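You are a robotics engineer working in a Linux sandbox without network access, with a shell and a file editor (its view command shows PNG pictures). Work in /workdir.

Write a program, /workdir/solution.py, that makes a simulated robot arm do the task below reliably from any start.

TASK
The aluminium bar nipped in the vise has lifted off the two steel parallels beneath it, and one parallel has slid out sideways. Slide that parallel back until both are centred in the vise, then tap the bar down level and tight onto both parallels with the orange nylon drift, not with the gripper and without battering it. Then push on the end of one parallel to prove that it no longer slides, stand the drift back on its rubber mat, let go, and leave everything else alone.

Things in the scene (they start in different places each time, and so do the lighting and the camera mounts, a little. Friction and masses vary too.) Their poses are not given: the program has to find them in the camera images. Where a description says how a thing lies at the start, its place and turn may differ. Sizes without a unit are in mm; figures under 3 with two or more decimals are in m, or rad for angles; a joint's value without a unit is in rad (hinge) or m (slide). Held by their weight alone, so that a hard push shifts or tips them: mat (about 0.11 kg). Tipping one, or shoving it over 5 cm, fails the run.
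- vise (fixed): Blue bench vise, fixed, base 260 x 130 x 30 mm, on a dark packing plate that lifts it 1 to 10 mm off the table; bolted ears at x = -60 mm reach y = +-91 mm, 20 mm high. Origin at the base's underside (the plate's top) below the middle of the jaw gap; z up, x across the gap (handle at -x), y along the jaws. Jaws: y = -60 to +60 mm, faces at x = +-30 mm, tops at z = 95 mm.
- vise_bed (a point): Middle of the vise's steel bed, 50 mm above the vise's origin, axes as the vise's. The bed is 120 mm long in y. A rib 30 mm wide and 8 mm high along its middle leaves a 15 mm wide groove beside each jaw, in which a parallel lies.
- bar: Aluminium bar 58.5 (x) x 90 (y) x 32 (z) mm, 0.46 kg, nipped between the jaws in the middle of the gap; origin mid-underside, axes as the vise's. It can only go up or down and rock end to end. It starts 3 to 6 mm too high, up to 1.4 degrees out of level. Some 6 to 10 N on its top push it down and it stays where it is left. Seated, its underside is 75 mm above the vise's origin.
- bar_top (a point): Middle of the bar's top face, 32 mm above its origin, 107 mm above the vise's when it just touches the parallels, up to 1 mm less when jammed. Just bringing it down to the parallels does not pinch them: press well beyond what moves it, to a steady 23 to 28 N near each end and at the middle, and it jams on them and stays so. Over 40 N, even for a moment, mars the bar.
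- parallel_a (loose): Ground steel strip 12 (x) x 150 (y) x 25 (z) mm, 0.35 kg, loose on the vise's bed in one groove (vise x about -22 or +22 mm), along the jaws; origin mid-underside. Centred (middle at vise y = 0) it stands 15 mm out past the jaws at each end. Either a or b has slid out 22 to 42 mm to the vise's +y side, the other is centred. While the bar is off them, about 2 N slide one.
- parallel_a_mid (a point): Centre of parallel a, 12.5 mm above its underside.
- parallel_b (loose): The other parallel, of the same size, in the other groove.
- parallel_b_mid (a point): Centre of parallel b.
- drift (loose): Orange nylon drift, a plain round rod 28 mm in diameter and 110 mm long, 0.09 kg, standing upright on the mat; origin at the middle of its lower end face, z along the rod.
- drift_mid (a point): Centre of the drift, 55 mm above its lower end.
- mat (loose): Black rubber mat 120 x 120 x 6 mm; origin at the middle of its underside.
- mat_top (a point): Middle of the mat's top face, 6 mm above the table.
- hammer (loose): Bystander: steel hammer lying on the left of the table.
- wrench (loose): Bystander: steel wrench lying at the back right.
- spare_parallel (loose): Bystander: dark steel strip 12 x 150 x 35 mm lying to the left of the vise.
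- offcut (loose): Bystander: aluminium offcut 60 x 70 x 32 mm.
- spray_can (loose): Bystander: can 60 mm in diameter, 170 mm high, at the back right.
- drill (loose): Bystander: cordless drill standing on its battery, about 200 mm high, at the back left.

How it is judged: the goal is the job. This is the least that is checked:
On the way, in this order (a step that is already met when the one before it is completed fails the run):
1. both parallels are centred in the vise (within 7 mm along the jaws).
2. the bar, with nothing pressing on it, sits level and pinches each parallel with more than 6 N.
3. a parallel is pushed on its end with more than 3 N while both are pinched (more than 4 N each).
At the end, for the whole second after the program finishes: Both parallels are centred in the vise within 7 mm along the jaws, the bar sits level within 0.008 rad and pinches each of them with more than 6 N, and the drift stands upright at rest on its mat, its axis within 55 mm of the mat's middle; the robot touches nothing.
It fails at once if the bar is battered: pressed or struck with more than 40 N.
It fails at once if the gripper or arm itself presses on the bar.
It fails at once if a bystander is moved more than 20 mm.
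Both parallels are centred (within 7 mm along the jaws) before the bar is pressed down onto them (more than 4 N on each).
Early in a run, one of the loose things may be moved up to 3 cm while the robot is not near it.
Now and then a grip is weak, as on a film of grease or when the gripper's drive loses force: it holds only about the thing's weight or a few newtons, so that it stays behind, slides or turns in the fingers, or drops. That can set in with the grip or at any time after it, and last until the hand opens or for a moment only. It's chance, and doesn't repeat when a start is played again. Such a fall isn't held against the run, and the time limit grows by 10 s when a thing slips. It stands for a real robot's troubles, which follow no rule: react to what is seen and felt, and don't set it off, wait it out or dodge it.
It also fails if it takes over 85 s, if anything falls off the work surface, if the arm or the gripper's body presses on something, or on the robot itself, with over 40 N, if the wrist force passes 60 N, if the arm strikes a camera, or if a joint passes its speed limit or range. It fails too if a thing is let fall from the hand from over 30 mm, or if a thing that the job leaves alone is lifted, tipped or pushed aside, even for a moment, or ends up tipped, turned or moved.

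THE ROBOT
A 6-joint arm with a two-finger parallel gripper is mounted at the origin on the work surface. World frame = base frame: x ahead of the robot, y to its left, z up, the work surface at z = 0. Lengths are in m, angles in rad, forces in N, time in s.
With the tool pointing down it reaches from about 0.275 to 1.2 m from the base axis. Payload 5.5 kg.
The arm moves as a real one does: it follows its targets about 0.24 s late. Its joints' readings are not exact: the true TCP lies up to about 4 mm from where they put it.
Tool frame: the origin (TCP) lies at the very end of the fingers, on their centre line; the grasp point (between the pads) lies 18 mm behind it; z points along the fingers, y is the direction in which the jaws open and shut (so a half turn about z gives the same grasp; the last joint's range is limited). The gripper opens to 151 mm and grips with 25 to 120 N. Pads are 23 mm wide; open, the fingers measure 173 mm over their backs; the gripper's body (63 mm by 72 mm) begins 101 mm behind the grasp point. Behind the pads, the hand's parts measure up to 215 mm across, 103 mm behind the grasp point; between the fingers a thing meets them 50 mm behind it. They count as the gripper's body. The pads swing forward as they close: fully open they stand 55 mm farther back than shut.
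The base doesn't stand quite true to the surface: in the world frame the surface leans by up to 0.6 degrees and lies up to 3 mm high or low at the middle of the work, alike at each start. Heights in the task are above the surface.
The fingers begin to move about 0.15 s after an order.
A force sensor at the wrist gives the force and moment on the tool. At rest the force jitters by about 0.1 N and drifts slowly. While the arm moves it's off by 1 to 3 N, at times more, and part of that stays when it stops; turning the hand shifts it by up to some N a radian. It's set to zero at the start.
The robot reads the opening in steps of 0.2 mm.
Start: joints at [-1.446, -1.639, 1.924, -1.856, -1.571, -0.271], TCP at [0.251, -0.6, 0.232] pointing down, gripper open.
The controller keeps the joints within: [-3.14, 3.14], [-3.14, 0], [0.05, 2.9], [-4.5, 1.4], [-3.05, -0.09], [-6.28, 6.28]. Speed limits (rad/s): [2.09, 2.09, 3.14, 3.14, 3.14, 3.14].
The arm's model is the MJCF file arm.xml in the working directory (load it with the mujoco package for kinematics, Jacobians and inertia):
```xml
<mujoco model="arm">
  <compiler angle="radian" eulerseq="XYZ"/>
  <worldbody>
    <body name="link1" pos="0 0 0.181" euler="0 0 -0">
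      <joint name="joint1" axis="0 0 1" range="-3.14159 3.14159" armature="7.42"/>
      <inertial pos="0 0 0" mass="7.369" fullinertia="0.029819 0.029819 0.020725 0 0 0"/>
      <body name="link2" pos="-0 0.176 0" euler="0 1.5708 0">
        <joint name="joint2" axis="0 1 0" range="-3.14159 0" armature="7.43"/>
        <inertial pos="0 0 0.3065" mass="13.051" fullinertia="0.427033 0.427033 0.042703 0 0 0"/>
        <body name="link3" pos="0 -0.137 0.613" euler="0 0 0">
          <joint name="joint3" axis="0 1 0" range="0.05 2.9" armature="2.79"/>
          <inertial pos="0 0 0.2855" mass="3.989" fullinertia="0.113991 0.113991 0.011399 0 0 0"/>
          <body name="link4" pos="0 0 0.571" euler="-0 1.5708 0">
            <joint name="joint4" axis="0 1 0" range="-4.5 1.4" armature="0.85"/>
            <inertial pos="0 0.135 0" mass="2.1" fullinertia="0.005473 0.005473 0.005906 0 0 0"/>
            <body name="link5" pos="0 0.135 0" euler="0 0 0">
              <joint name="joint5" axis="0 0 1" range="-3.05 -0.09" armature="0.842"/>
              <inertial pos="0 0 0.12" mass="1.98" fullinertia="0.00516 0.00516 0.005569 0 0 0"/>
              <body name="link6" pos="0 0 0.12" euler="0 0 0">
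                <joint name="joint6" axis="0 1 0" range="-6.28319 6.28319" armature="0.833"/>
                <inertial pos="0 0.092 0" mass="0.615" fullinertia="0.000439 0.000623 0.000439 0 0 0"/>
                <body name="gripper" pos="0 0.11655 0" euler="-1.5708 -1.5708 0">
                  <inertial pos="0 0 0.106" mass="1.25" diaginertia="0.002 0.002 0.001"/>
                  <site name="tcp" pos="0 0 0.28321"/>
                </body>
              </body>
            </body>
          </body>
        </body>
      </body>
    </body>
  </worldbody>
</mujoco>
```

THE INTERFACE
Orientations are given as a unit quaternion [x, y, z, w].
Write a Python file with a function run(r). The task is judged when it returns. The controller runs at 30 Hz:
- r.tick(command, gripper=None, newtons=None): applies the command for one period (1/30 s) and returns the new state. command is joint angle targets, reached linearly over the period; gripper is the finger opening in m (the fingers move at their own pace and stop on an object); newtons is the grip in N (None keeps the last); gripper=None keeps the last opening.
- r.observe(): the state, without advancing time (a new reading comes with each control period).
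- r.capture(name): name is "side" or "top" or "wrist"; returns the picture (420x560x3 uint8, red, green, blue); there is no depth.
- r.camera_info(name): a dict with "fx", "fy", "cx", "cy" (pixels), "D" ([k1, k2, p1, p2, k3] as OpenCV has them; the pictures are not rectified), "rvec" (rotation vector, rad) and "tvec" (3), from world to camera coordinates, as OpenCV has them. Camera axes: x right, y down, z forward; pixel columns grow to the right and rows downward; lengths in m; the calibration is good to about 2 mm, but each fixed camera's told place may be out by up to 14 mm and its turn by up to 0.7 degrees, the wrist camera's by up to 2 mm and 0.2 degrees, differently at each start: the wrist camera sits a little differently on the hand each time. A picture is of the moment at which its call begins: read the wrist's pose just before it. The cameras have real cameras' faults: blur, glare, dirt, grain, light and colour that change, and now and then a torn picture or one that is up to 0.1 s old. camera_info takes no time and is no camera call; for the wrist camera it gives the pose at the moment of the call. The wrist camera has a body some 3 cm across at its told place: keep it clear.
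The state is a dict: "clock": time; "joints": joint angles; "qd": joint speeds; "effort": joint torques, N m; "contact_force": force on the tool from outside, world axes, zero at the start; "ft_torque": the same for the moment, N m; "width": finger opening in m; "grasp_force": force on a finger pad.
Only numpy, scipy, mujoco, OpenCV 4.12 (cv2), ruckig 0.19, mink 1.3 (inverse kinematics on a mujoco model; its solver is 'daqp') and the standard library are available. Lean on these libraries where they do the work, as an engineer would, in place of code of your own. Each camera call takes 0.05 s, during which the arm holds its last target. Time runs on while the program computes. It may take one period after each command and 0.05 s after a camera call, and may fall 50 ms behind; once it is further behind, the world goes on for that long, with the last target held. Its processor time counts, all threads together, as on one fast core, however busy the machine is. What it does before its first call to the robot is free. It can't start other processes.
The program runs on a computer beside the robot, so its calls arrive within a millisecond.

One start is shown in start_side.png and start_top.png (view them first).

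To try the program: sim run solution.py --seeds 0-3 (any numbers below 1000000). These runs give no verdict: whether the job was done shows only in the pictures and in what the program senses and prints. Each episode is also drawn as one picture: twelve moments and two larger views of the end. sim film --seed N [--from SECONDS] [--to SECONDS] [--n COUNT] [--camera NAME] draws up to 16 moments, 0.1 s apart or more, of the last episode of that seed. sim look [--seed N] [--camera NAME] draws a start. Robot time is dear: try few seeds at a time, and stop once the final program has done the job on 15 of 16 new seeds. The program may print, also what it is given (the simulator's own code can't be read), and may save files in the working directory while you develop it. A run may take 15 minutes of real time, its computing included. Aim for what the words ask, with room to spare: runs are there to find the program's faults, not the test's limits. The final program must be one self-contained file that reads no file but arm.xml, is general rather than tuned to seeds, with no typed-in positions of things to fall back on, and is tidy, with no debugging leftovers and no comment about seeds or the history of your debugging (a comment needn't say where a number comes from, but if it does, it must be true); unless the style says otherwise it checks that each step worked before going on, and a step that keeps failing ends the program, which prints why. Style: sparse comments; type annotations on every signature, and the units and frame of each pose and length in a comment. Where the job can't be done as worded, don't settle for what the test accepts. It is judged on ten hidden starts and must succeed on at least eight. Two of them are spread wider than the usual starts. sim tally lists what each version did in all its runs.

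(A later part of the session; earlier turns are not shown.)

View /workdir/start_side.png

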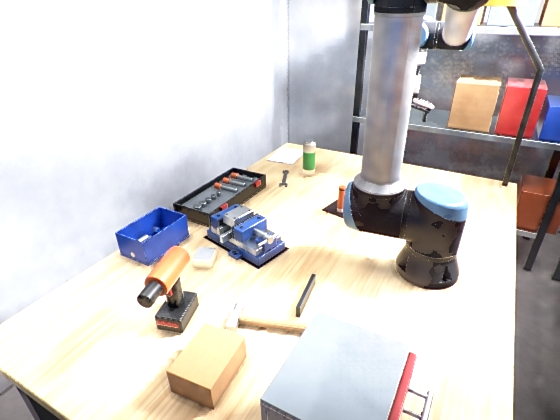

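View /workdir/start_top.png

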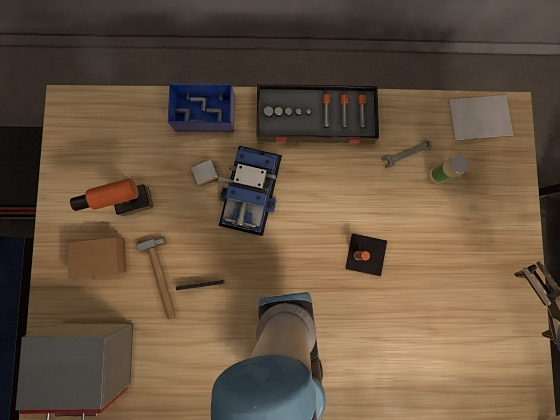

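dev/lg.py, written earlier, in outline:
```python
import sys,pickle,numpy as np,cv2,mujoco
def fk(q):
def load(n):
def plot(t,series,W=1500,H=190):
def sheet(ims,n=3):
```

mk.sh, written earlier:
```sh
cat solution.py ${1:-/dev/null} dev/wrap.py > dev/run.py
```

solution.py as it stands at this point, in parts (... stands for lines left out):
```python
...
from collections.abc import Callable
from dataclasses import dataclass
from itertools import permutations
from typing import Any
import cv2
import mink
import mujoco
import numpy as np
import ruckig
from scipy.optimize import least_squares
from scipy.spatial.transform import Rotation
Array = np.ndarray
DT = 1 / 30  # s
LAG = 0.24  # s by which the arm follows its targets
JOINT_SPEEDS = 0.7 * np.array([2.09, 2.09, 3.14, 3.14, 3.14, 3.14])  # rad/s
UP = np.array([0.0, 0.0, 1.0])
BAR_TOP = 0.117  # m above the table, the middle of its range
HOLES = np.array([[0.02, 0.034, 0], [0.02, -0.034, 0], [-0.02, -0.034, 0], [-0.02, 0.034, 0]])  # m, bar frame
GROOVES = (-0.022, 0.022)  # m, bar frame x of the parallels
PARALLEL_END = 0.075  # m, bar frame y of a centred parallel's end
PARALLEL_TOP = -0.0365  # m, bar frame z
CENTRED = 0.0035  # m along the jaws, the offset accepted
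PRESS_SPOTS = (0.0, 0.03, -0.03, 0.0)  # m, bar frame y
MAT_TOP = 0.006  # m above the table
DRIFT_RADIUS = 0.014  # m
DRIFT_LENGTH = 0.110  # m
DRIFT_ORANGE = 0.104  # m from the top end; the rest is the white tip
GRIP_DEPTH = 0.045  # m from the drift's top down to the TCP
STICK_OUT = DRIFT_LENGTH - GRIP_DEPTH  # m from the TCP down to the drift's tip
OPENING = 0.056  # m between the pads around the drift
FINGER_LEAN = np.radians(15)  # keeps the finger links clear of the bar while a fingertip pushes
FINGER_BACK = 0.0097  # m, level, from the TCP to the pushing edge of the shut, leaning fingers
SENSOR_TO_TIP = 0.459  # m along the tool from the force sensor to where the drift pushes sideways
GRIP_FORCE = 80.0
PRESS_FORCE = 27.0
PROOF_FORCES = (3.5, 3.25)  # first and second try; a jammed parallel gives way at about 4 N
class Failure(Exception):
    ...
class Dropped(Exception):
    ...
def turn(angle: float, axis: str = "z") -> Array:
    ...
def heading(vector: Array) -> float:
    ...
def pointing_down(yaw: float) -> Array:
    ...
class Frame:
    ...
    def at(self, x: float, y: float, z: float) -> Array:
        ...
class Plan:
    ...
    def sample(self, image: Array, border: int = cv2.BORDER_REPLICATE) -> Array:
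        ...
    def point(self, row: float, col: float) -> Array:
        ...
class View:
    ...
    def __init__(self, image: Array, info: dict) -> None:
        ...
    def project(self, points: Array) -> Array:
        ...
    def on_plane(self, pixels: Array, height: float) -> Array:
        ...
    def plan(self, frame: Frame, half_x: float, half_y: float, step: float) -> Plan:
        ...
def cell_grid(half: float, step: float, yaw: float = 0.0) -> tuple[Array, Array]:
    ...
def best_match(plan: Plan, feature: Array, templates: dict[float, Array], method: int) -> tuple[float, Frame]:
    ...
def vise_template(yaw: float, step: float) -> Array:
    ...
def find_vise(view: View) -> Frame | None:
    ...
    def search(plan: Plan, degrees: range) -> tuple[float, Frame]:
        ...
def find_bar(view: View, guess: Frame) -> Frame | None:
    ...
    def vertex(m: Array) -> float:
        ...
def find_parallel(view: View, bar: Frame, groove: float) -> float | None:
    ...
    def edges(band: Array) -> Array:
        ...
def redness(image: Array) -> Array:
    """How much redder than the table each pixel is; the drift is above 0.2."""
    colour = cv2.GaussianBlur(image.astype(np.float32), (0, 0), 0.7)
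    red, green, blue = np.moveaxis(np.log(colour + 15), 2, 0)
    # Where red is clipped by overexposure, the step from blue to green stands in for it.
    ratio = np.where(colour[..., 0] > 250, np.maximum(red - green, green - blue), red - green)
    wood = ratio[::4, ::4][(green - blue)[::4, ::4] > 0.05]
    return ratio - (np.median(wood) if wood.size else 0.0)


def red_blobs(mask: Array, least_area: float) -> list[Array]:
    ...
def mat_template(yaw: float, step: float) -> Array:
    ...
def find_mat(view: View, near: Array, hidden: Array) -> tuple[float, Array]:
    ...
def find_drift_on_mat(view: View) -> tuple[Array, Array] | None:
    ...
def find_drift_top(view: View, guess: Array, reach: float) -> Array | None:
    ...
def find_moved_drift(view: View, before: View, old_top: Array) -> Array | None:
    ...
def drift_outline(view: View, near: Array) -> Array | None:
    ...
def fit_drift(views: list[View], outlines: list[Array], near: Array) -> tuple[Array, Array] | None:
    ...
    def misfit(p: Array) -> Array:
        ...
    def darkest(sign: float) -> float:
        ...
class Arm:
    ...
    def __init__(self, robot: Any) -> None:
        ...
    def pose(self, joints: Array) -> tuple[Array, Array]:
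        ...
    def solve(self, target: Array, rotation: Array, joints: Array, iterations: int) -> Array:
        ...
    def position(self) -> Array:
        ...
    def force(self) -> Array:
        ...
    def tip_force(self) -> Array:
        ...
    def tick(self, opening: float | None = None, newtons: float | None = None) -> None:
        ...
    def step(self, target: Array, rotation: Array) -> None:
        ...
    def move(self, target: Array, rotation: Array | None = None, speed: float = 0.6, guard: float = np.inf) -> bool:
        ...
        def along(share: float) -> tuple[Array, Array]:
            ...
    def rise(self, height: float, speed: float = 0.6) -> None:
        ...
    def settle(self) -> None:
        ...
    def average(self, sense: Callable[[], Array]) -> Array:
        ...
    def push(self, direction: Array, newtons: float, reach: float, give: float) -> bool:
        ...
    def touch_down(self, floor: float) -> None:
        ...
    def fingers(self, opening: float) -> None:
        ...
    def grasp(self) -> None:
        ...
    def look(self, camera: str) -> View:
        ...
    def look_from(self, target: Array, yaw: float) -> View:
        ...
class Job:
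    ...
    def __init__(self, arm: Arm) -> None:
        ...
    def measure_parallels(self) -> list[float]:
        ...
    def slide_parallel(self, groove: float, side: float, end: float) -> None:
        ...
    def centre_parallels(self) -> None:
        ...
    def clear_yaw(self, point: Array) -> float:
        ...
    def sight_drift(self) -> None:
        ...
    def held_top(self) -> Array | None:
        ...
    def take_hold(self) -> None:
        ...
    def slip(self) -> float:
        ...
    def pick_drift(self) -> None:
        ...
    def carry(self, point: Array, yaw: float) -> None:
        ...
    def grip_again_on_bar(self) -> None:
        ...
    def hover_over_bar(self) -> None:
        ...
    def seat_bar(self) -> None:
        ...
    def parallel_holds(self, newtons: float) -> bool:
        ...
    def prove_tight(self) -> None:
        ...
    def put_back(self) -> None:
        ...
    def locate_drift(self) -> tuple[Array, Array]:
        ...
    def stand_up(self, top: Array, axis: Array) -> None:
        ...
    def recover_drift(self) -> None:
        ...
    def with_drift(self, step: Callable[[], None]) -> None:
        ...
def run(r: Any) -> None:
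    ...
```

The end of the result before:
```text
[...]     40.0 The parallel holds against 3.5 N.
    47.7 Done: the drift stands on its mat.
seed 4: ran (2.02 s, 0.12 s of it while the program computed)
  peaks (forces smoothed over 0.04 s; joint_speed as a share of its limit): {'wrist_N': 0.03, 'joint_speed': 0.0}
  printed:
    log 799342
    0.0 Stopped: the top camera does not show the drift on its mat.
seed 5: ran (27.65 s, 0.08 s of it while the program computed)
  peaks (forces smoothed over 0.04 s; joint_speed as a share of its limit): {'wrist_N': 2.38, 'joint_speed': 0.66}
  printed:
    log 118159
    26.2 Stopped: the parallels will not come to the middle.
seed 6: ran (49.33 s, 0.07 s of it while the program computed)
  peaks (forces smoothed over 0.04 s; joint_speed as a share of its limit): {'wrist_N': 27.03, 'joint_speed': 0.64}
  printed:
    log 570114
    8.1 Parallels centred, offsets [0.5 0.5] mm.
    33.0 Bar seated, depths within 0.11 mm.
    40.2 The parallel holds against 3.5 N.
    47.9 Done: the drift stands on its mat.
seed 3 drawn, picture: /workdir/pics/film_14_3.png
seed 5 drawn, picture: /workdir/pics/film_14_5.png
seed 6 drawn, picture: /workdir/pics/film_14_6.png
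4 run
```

```bash
cd /workdir; cat > dev/vis.py <<'E'
import sys; sys.path.insert(0,'dev'); sys.path.insert(0,'.')
from lg import *
import solution as S
def views(P,name):
    out=[]; Q=[p for p in P if p[1]==name]
    for k in range(0,len(Q)-2,3):
        out.append((Q[k][0],S.View(np.median([q[2] for q in Q[k:k+3]],0).astype(np.uint8),Q[k][3])))
    return out
E
python - <<'E'
import sys; sys.path.insert(0,'dev')
from vis import *
A,P,T=load('799342'); v=views(P,'top')[0][1]; red=S.redness(v.image)>.2
for o in S.red_blobs(red,30):
    sp=v.on_plane(o,.075).mean(0); print(o.mean(0),cv2.contourArea(o),S.find_mat(v,sp,red)[0])
ims=[v.image[...,::-1],np.where(red[...,None],np.uint8([0,255,0]),v.image[...,::-1])]
A,P,T=load('118159'); g=S.find_vise(views(P,'top')[0][1])
for t,v in views(P,'wrist'):
    b=S.find_bar(v,g); print(t,b,[S.find_parallel(v,b,x) for x in S.GROOVES]); ims.append(v.image[...,::-1])
cv2.imwrite('m.png',sheet(ims[:6]))
E
```

View /workdir/m.png

View /workdir/pics/film_14_3.png

```text
[ 74.45 406.03] 342.0 0.147565558552742
[ 25.95 214.65] 273.0 0.3885122537612915
[374.27 195.93] 573.0 0.665603518486023
[152.49 186.72] 65.5 0.5042828917503357
[116.52 179.79] 1009.5 0.5072237253189087
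[361.21 144.83] 63.5 0.4399279057979584
[288.5  143.46] 52.0 0.4656088650226593
[368.57 105.39] 56.0 0.3768804371356964
[351.33 105.  ] 57.5 0.30263394117355347
[333.59 104.44] 52.5 0.19347414374351501
2.7667 Frame(origin=array([0.55, 0.17, 0.11]), yaw=np.float64(-0.12408689300566575)) [0.02900000000000004, 0.047500000000000056]
8.6167 Frame(origin=array([0.55, 0.17, 0.11]), yaw=np.float64(-0.1241241884693566)) [0.02900000000000004, 0.047500000000000056]
14.5 Frame(origin=array([0.55, 0.17, 0.11]), yaw=np.float64(-0.12365879116509415)) [0.02900000000000004, 0.047500000000000056]
20.35 Frame(origin=array([0.55, 0.17, 0.11]), yaw=np.float64(-0.12370220468161032)) [0.02900000000000004, 0.047500000000000056]
26.2 Frame(origin=array([0.55, 0.17, 0.11]), yaw=np.float64(-0.12355309326236513)) [0.02900000000000004, 0.047500000000000056]
```

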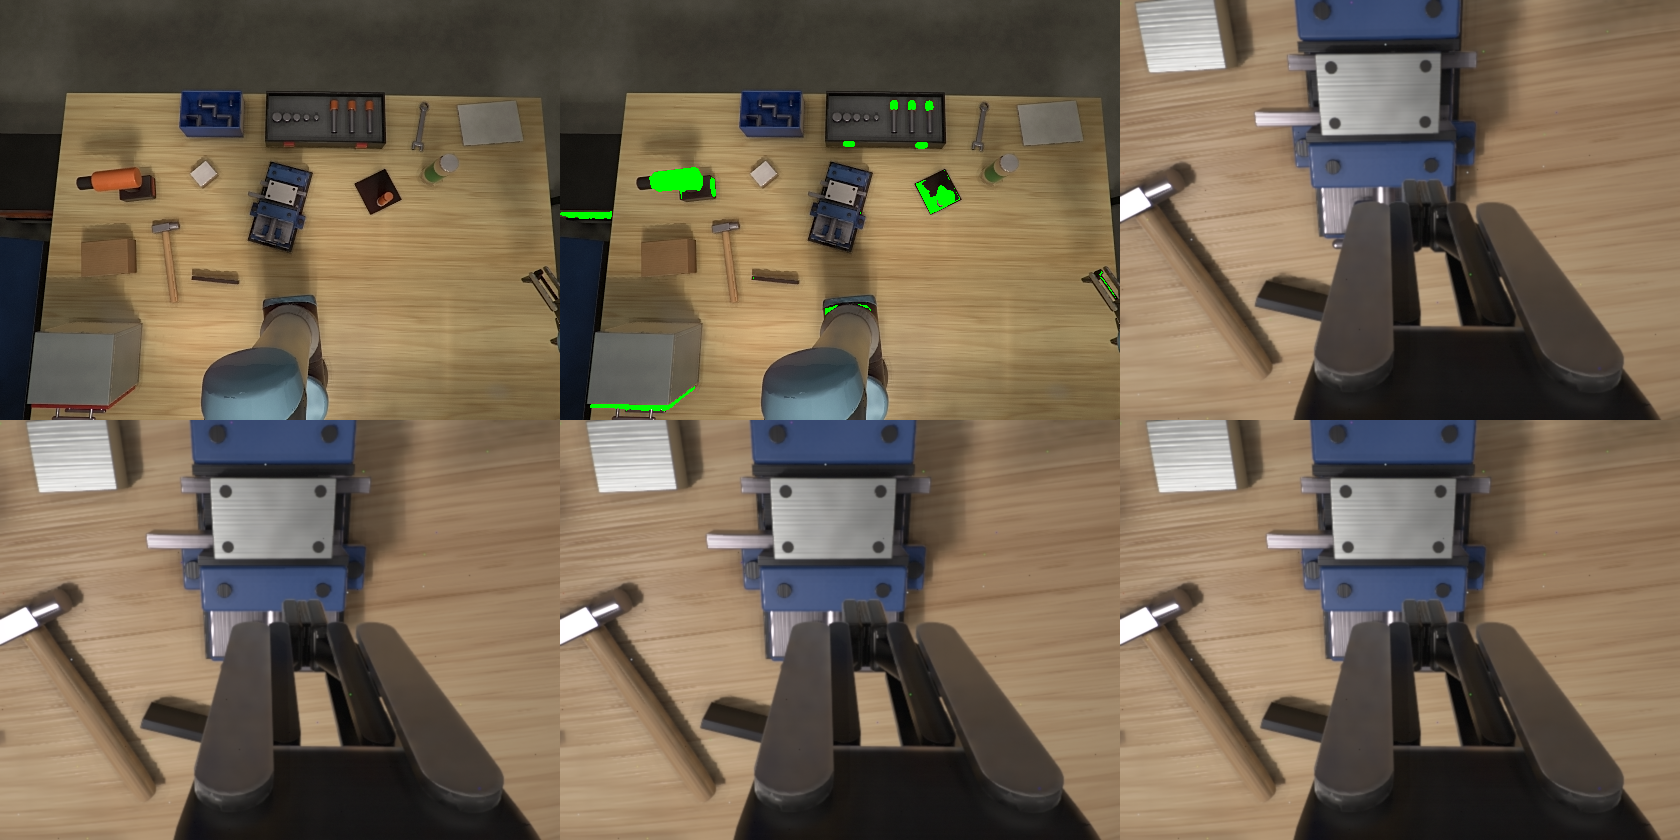

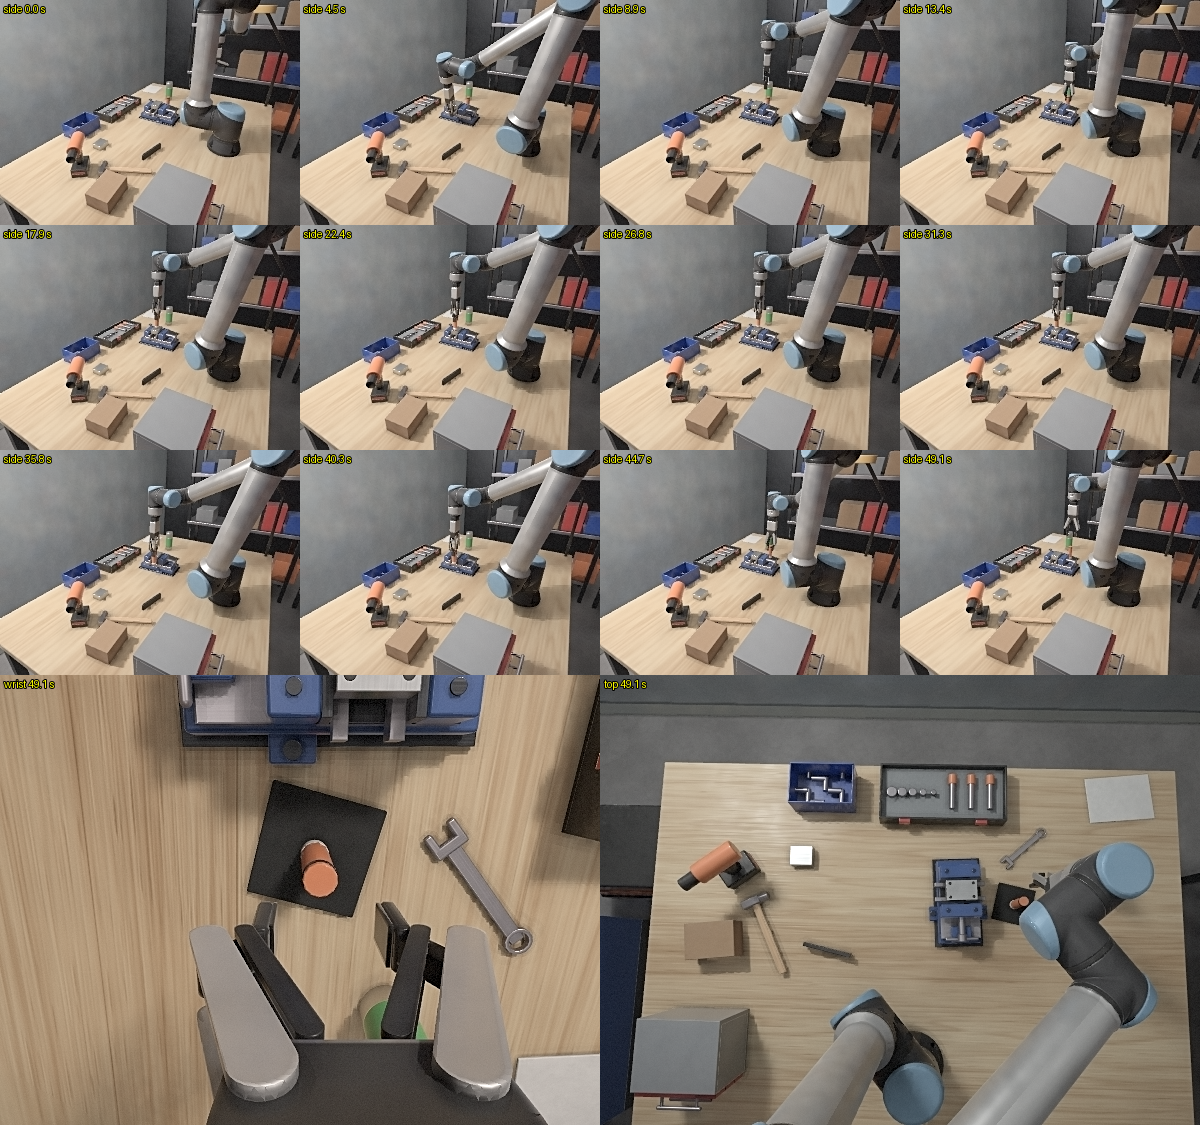

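```bash
cd /workdir; python - <<'E'
s=open('solution.py').read()
s=s.replace('''    wood = ratio[::4, ::4][(green - blue)[::4, ::4] > 0.05]
    return ratio - (np.median(wood) if wood.size else 0.0)
''','''    wood = (green - blue > 0.05) & (green >= np.median(green[::4, ::4]) - 0.2)
    if not wood.any():
        return ratio
    # Glare tints dark things red, so they are faded out.
    lit = np.clip((colour[..., 0] / np.median(colour[..., 0][wood][::16]) - 0.28) / 0.2, 0, 1)
    return (ratio - np.median(ratio[wood][::16])) * lit
''')
open('solution.py','w').write(s)
E
cat > dev/t3.py <<'E'

def run(r):
    j=Job(Arm(r)); j.arm.tick(0.,80)
    o=j.measure_parallels(); d0=j.drift; j.sight_drift(); print(j.bar.origin.round(3),round(j.bar.yaw,2),np.round(o,4),j.drift.round(3),(j.drift-d0).round(3),(j.drift-j.mat).round(3))
E
sh dev/mk.sh dev/t3.py; sim run dev/run.py --seeds 4,7-29 | grep -v -e drawn -e peaks -e printed
```

```text
seed 4: ran (6.37 s, 0.06 s of it while the program computed)
    log 799342
    4.9 [0.568 0.062 0.119] -0.24 [0.0295 0.0005] [ 0.562 -0.267  0.116] [ 0.012 -0.001  0.   ] [-0.036 -0.009  0.11 ]
seed 7: ran (6.52 s)
    log 592862
    5.1 [0.537 0.098 0.119] -0.16 [0.0395 0.0005] [ 0.46  -0.367  0.116] [-0.003  0.003  0.   ] [ 0.024 -0.021  0.11 ]
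seed 8: ran (6.44 s, 0.06 s of it while the program computed)
    log 595271
    5.0 [0.534 0.093 0.114] 0.18 [-0.002 -0.002] [ 0.478 -0.31   0.116] [-0.001  0.01   0.   ] [-0.009  0.033  0.11 ]
seed 9: ran (6.03 s, 0.05 s of it while the program computed)
    log 492811
    4.6 [ 0.536 -0.115  0.116] 0.17 [ 0.04  -0.002] [ 0.563 -0.36   0.116] [-0.011 -0.002  0.   ] [0.006 0.009 0.11 ]
seed 10: ran (6.01 s, 0.06 s of it while the program computed)
    log 593115
    4.6 [ 0.505 -0.113  0.118] -0.2 [0.0235 0.    ] [ 0.542 -0.274  0.116] [0.001 0.    0.   ] [0.03  0.018 0.11 ]
seed 11: ran (1.9 s)
    log 369398
    Traceback (most recent call last):
      File "/workdir/dev/run.py", line 848, in run
        try: _run(R)
             ~~~~^^^
      File "/workdir/dev/run.py", line 828, in run
        j=Job(Arm(r)); j.arm.tick(0.,80)
      File "/workdir/dev/run.py", line 529, in __init__
        raise Failure("the top camera does not show the " + ("drift on its mat" if vise else "vise"))
    program.Failure: the top camera does not show the drift on its mat
seed 12: ran (6.65 s, 0.07 s of it while the program computed)
    log 639917
    5.2 [0.614 0.142 0.114] -0.19 [0.025  0.0005] [ 0.439 -0.29   0.116] [ 0.001 -0.011  0.   ] [ 0.006 -0.027  0.11 ]
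seed 13: ran (6.48 s, 0.07 s of it while the program computed)
    log 434118
    5.0 [0.535 0.072 0.121] -0.14 [0.04   0.0015] [ 0.385 -0.292  0.116] [-0.01  -0.005  0.   ] [ 0.003 -0.024  0.11 ]
seed 14: ran (5.97 s, 0.06 s of it while the program computed)
    log 572436
    4.5 [ 0.522 -0.125  0.118] 0.22 [0.0335 0.    ] [ 0.543 -0.364  0.116] [-0.001 -0.009  0.   ] [-0.021  0.015  0.11 ]
seed 15: ran (6.23 s, 0.05 s of it while the program computed)
    log 897098
    4.8 [0.505 0.003 0.117] -0.27 [ 0.0235 -0.0005] [ 0.432 -0.274  0.116] [-0.004 -0.003  0.   ] [0.024 0.015 0.11 ]
seed 16: ran (6.38 s, 0.07 s of it while the program computed)
    log 329337
    4.9 [0.522 0.031 0.114] -0.09 [ 0.0205 -0.003 ] [ 0.44  -0.362  0.116] [0.01  0.007 0.   ] [ 0.024 -0.015  0.11 ]
seed 17: ran (6.28 s, 0.07 s of it while the program computed)
    log 695741
    4.8 [ 0.602 -0.006  0.118] -0.08 [0.028  0.0005] [ 0.612 -0.325  0.116] [ 0.016 -0.009  0.   ] [ 0.009 -0.009  0.11 ]
seed 18: ran (6.62 s, 0.07 s of it while the program computed)
    log 589790
    5.2 [0.464 0.1   0.117] -0.25 [0.0335 0.    ] [ 0.447 -0.343  0.116] [-0.004 -0.013  0.   ] [-0.027 -0.033  0.11 ]
seed 19: ran (6.3 s, 0.05 s of it while the program computed)
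    log 461728
    4.8 [0.557 0.    0.114] -0.26 [ 0.0365 -0.0015] [ 0.512 -0.374  0.116] [-0.013 -0.017  0.   ] [-0.003  0.006  0.11 ]
seed 20: ran (5.97 s, 0.06 s of it while the program computed)
    log 158371
    4.5 [ 0.496 -0.115  0.113] 0.02 [0.0235 0.    ] [ 0.416 -0.302  0.116] [0.001 0.016 0.   ] [0.03  0.015 0.11 ]
seed 21: ran (6.07 s, 0.05 s of it while the program computed)
    log 036592
    4.6 [ 0.469 -0.098  0.119] -0.24 [0.0425 0.0025] [ 0.492 -0.378  0.116] [-0.01  -0.006  0.   ] [0.012 0.009 0.11 ]
seed 22: ran (6.34 s, 0.06 s of it while the program computed)
    log 399042
    4.9 [0.597 0.057 0.11 ] 0.1 [ 0.0425 -0.002 ] [ 0.478 -0.252  0.116] [0.005 0.01  0.   ] [ 0.027 -0.012  0.11 ]
seed 23: ran (2.21 s, 0.31 s of it while the program computed)
    log 293213
    Traceback (most recent call last):
      File "/workdir/dev/run.py", line 848, in run
        try: _run(R)
             ~~~~^^^
      File "/workdir/dev/run.py", line 828, in run
        j=Job(Arm(r)); j.arm.tick(0.,80)
      File "/workdir/dev/run.py", line 529, in __init__
        raise Failure("the top camera does not show the " + ("drift on its mat" if vise else "vise"))
    program.Failure: the top camera does not show the drift on its mat
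seed 24: ran (5.95 s, 0.07 s of it while the program computed)
    log 783947
    4.5 [ 0.454 -0.111  0.116] 0.01 [0.0345 0.002 ] [ 0.476 -0.357  0.116] [ 0.006 -0.014  0.   ] [-0.027 -0.015  0.11 ]
seed 25: ran (6.25 s)
    log 272369
    4.8 [0.582 0.009 0.115] -0.07 [ 0.024 -0.002] [ 0.488 -0.394  0.116] [ 0.008 -0.001  0.   ] [ 0.015 -0.027  0.11 ]
seed 26: ran (6.15 s, 0.07 s of it while the program computed)
    log 277535
    4.7 [ 0.603 -0.049  0.112] 0.13 [0.033  0.0005] [ 0.554 -0.277  0.116] [ 0.02  -0.007  0.   ] [-0.018  0.021  0.11 ]
seed 27: ran (5.94 s, 0.06 s of it while the program computed)
    log 227111
    4.5 [ 0.5   -0.12   0.111] -0.1 [ 0.0375 -0.001 ] [ 0.43  -0.282  0.116] [-0.01   0.011  0.   ] [0.015 0.024 0.11 ]
seed 28: ran (6.55 s)
    log 543164
    5.1 [0.598 0.19  0.119] -0.27 [ 0.0275 -0.0005] [ 0.541 -0.146  0.116] [ 0.    -0.008  0.   ] [0.027 0.003 0.11 ]
seed 29: ran (6.69 s, 0.07 s of it while the program computed)
    log 271057
    5.2 [0.452 0.1   0.118] -0.13 [ 0.023 -0.001] [ 0.608 -0.203  0.116] [-0.    -0.001  0.   ] [-0.015  0.003  0.11 ]
24 run
```

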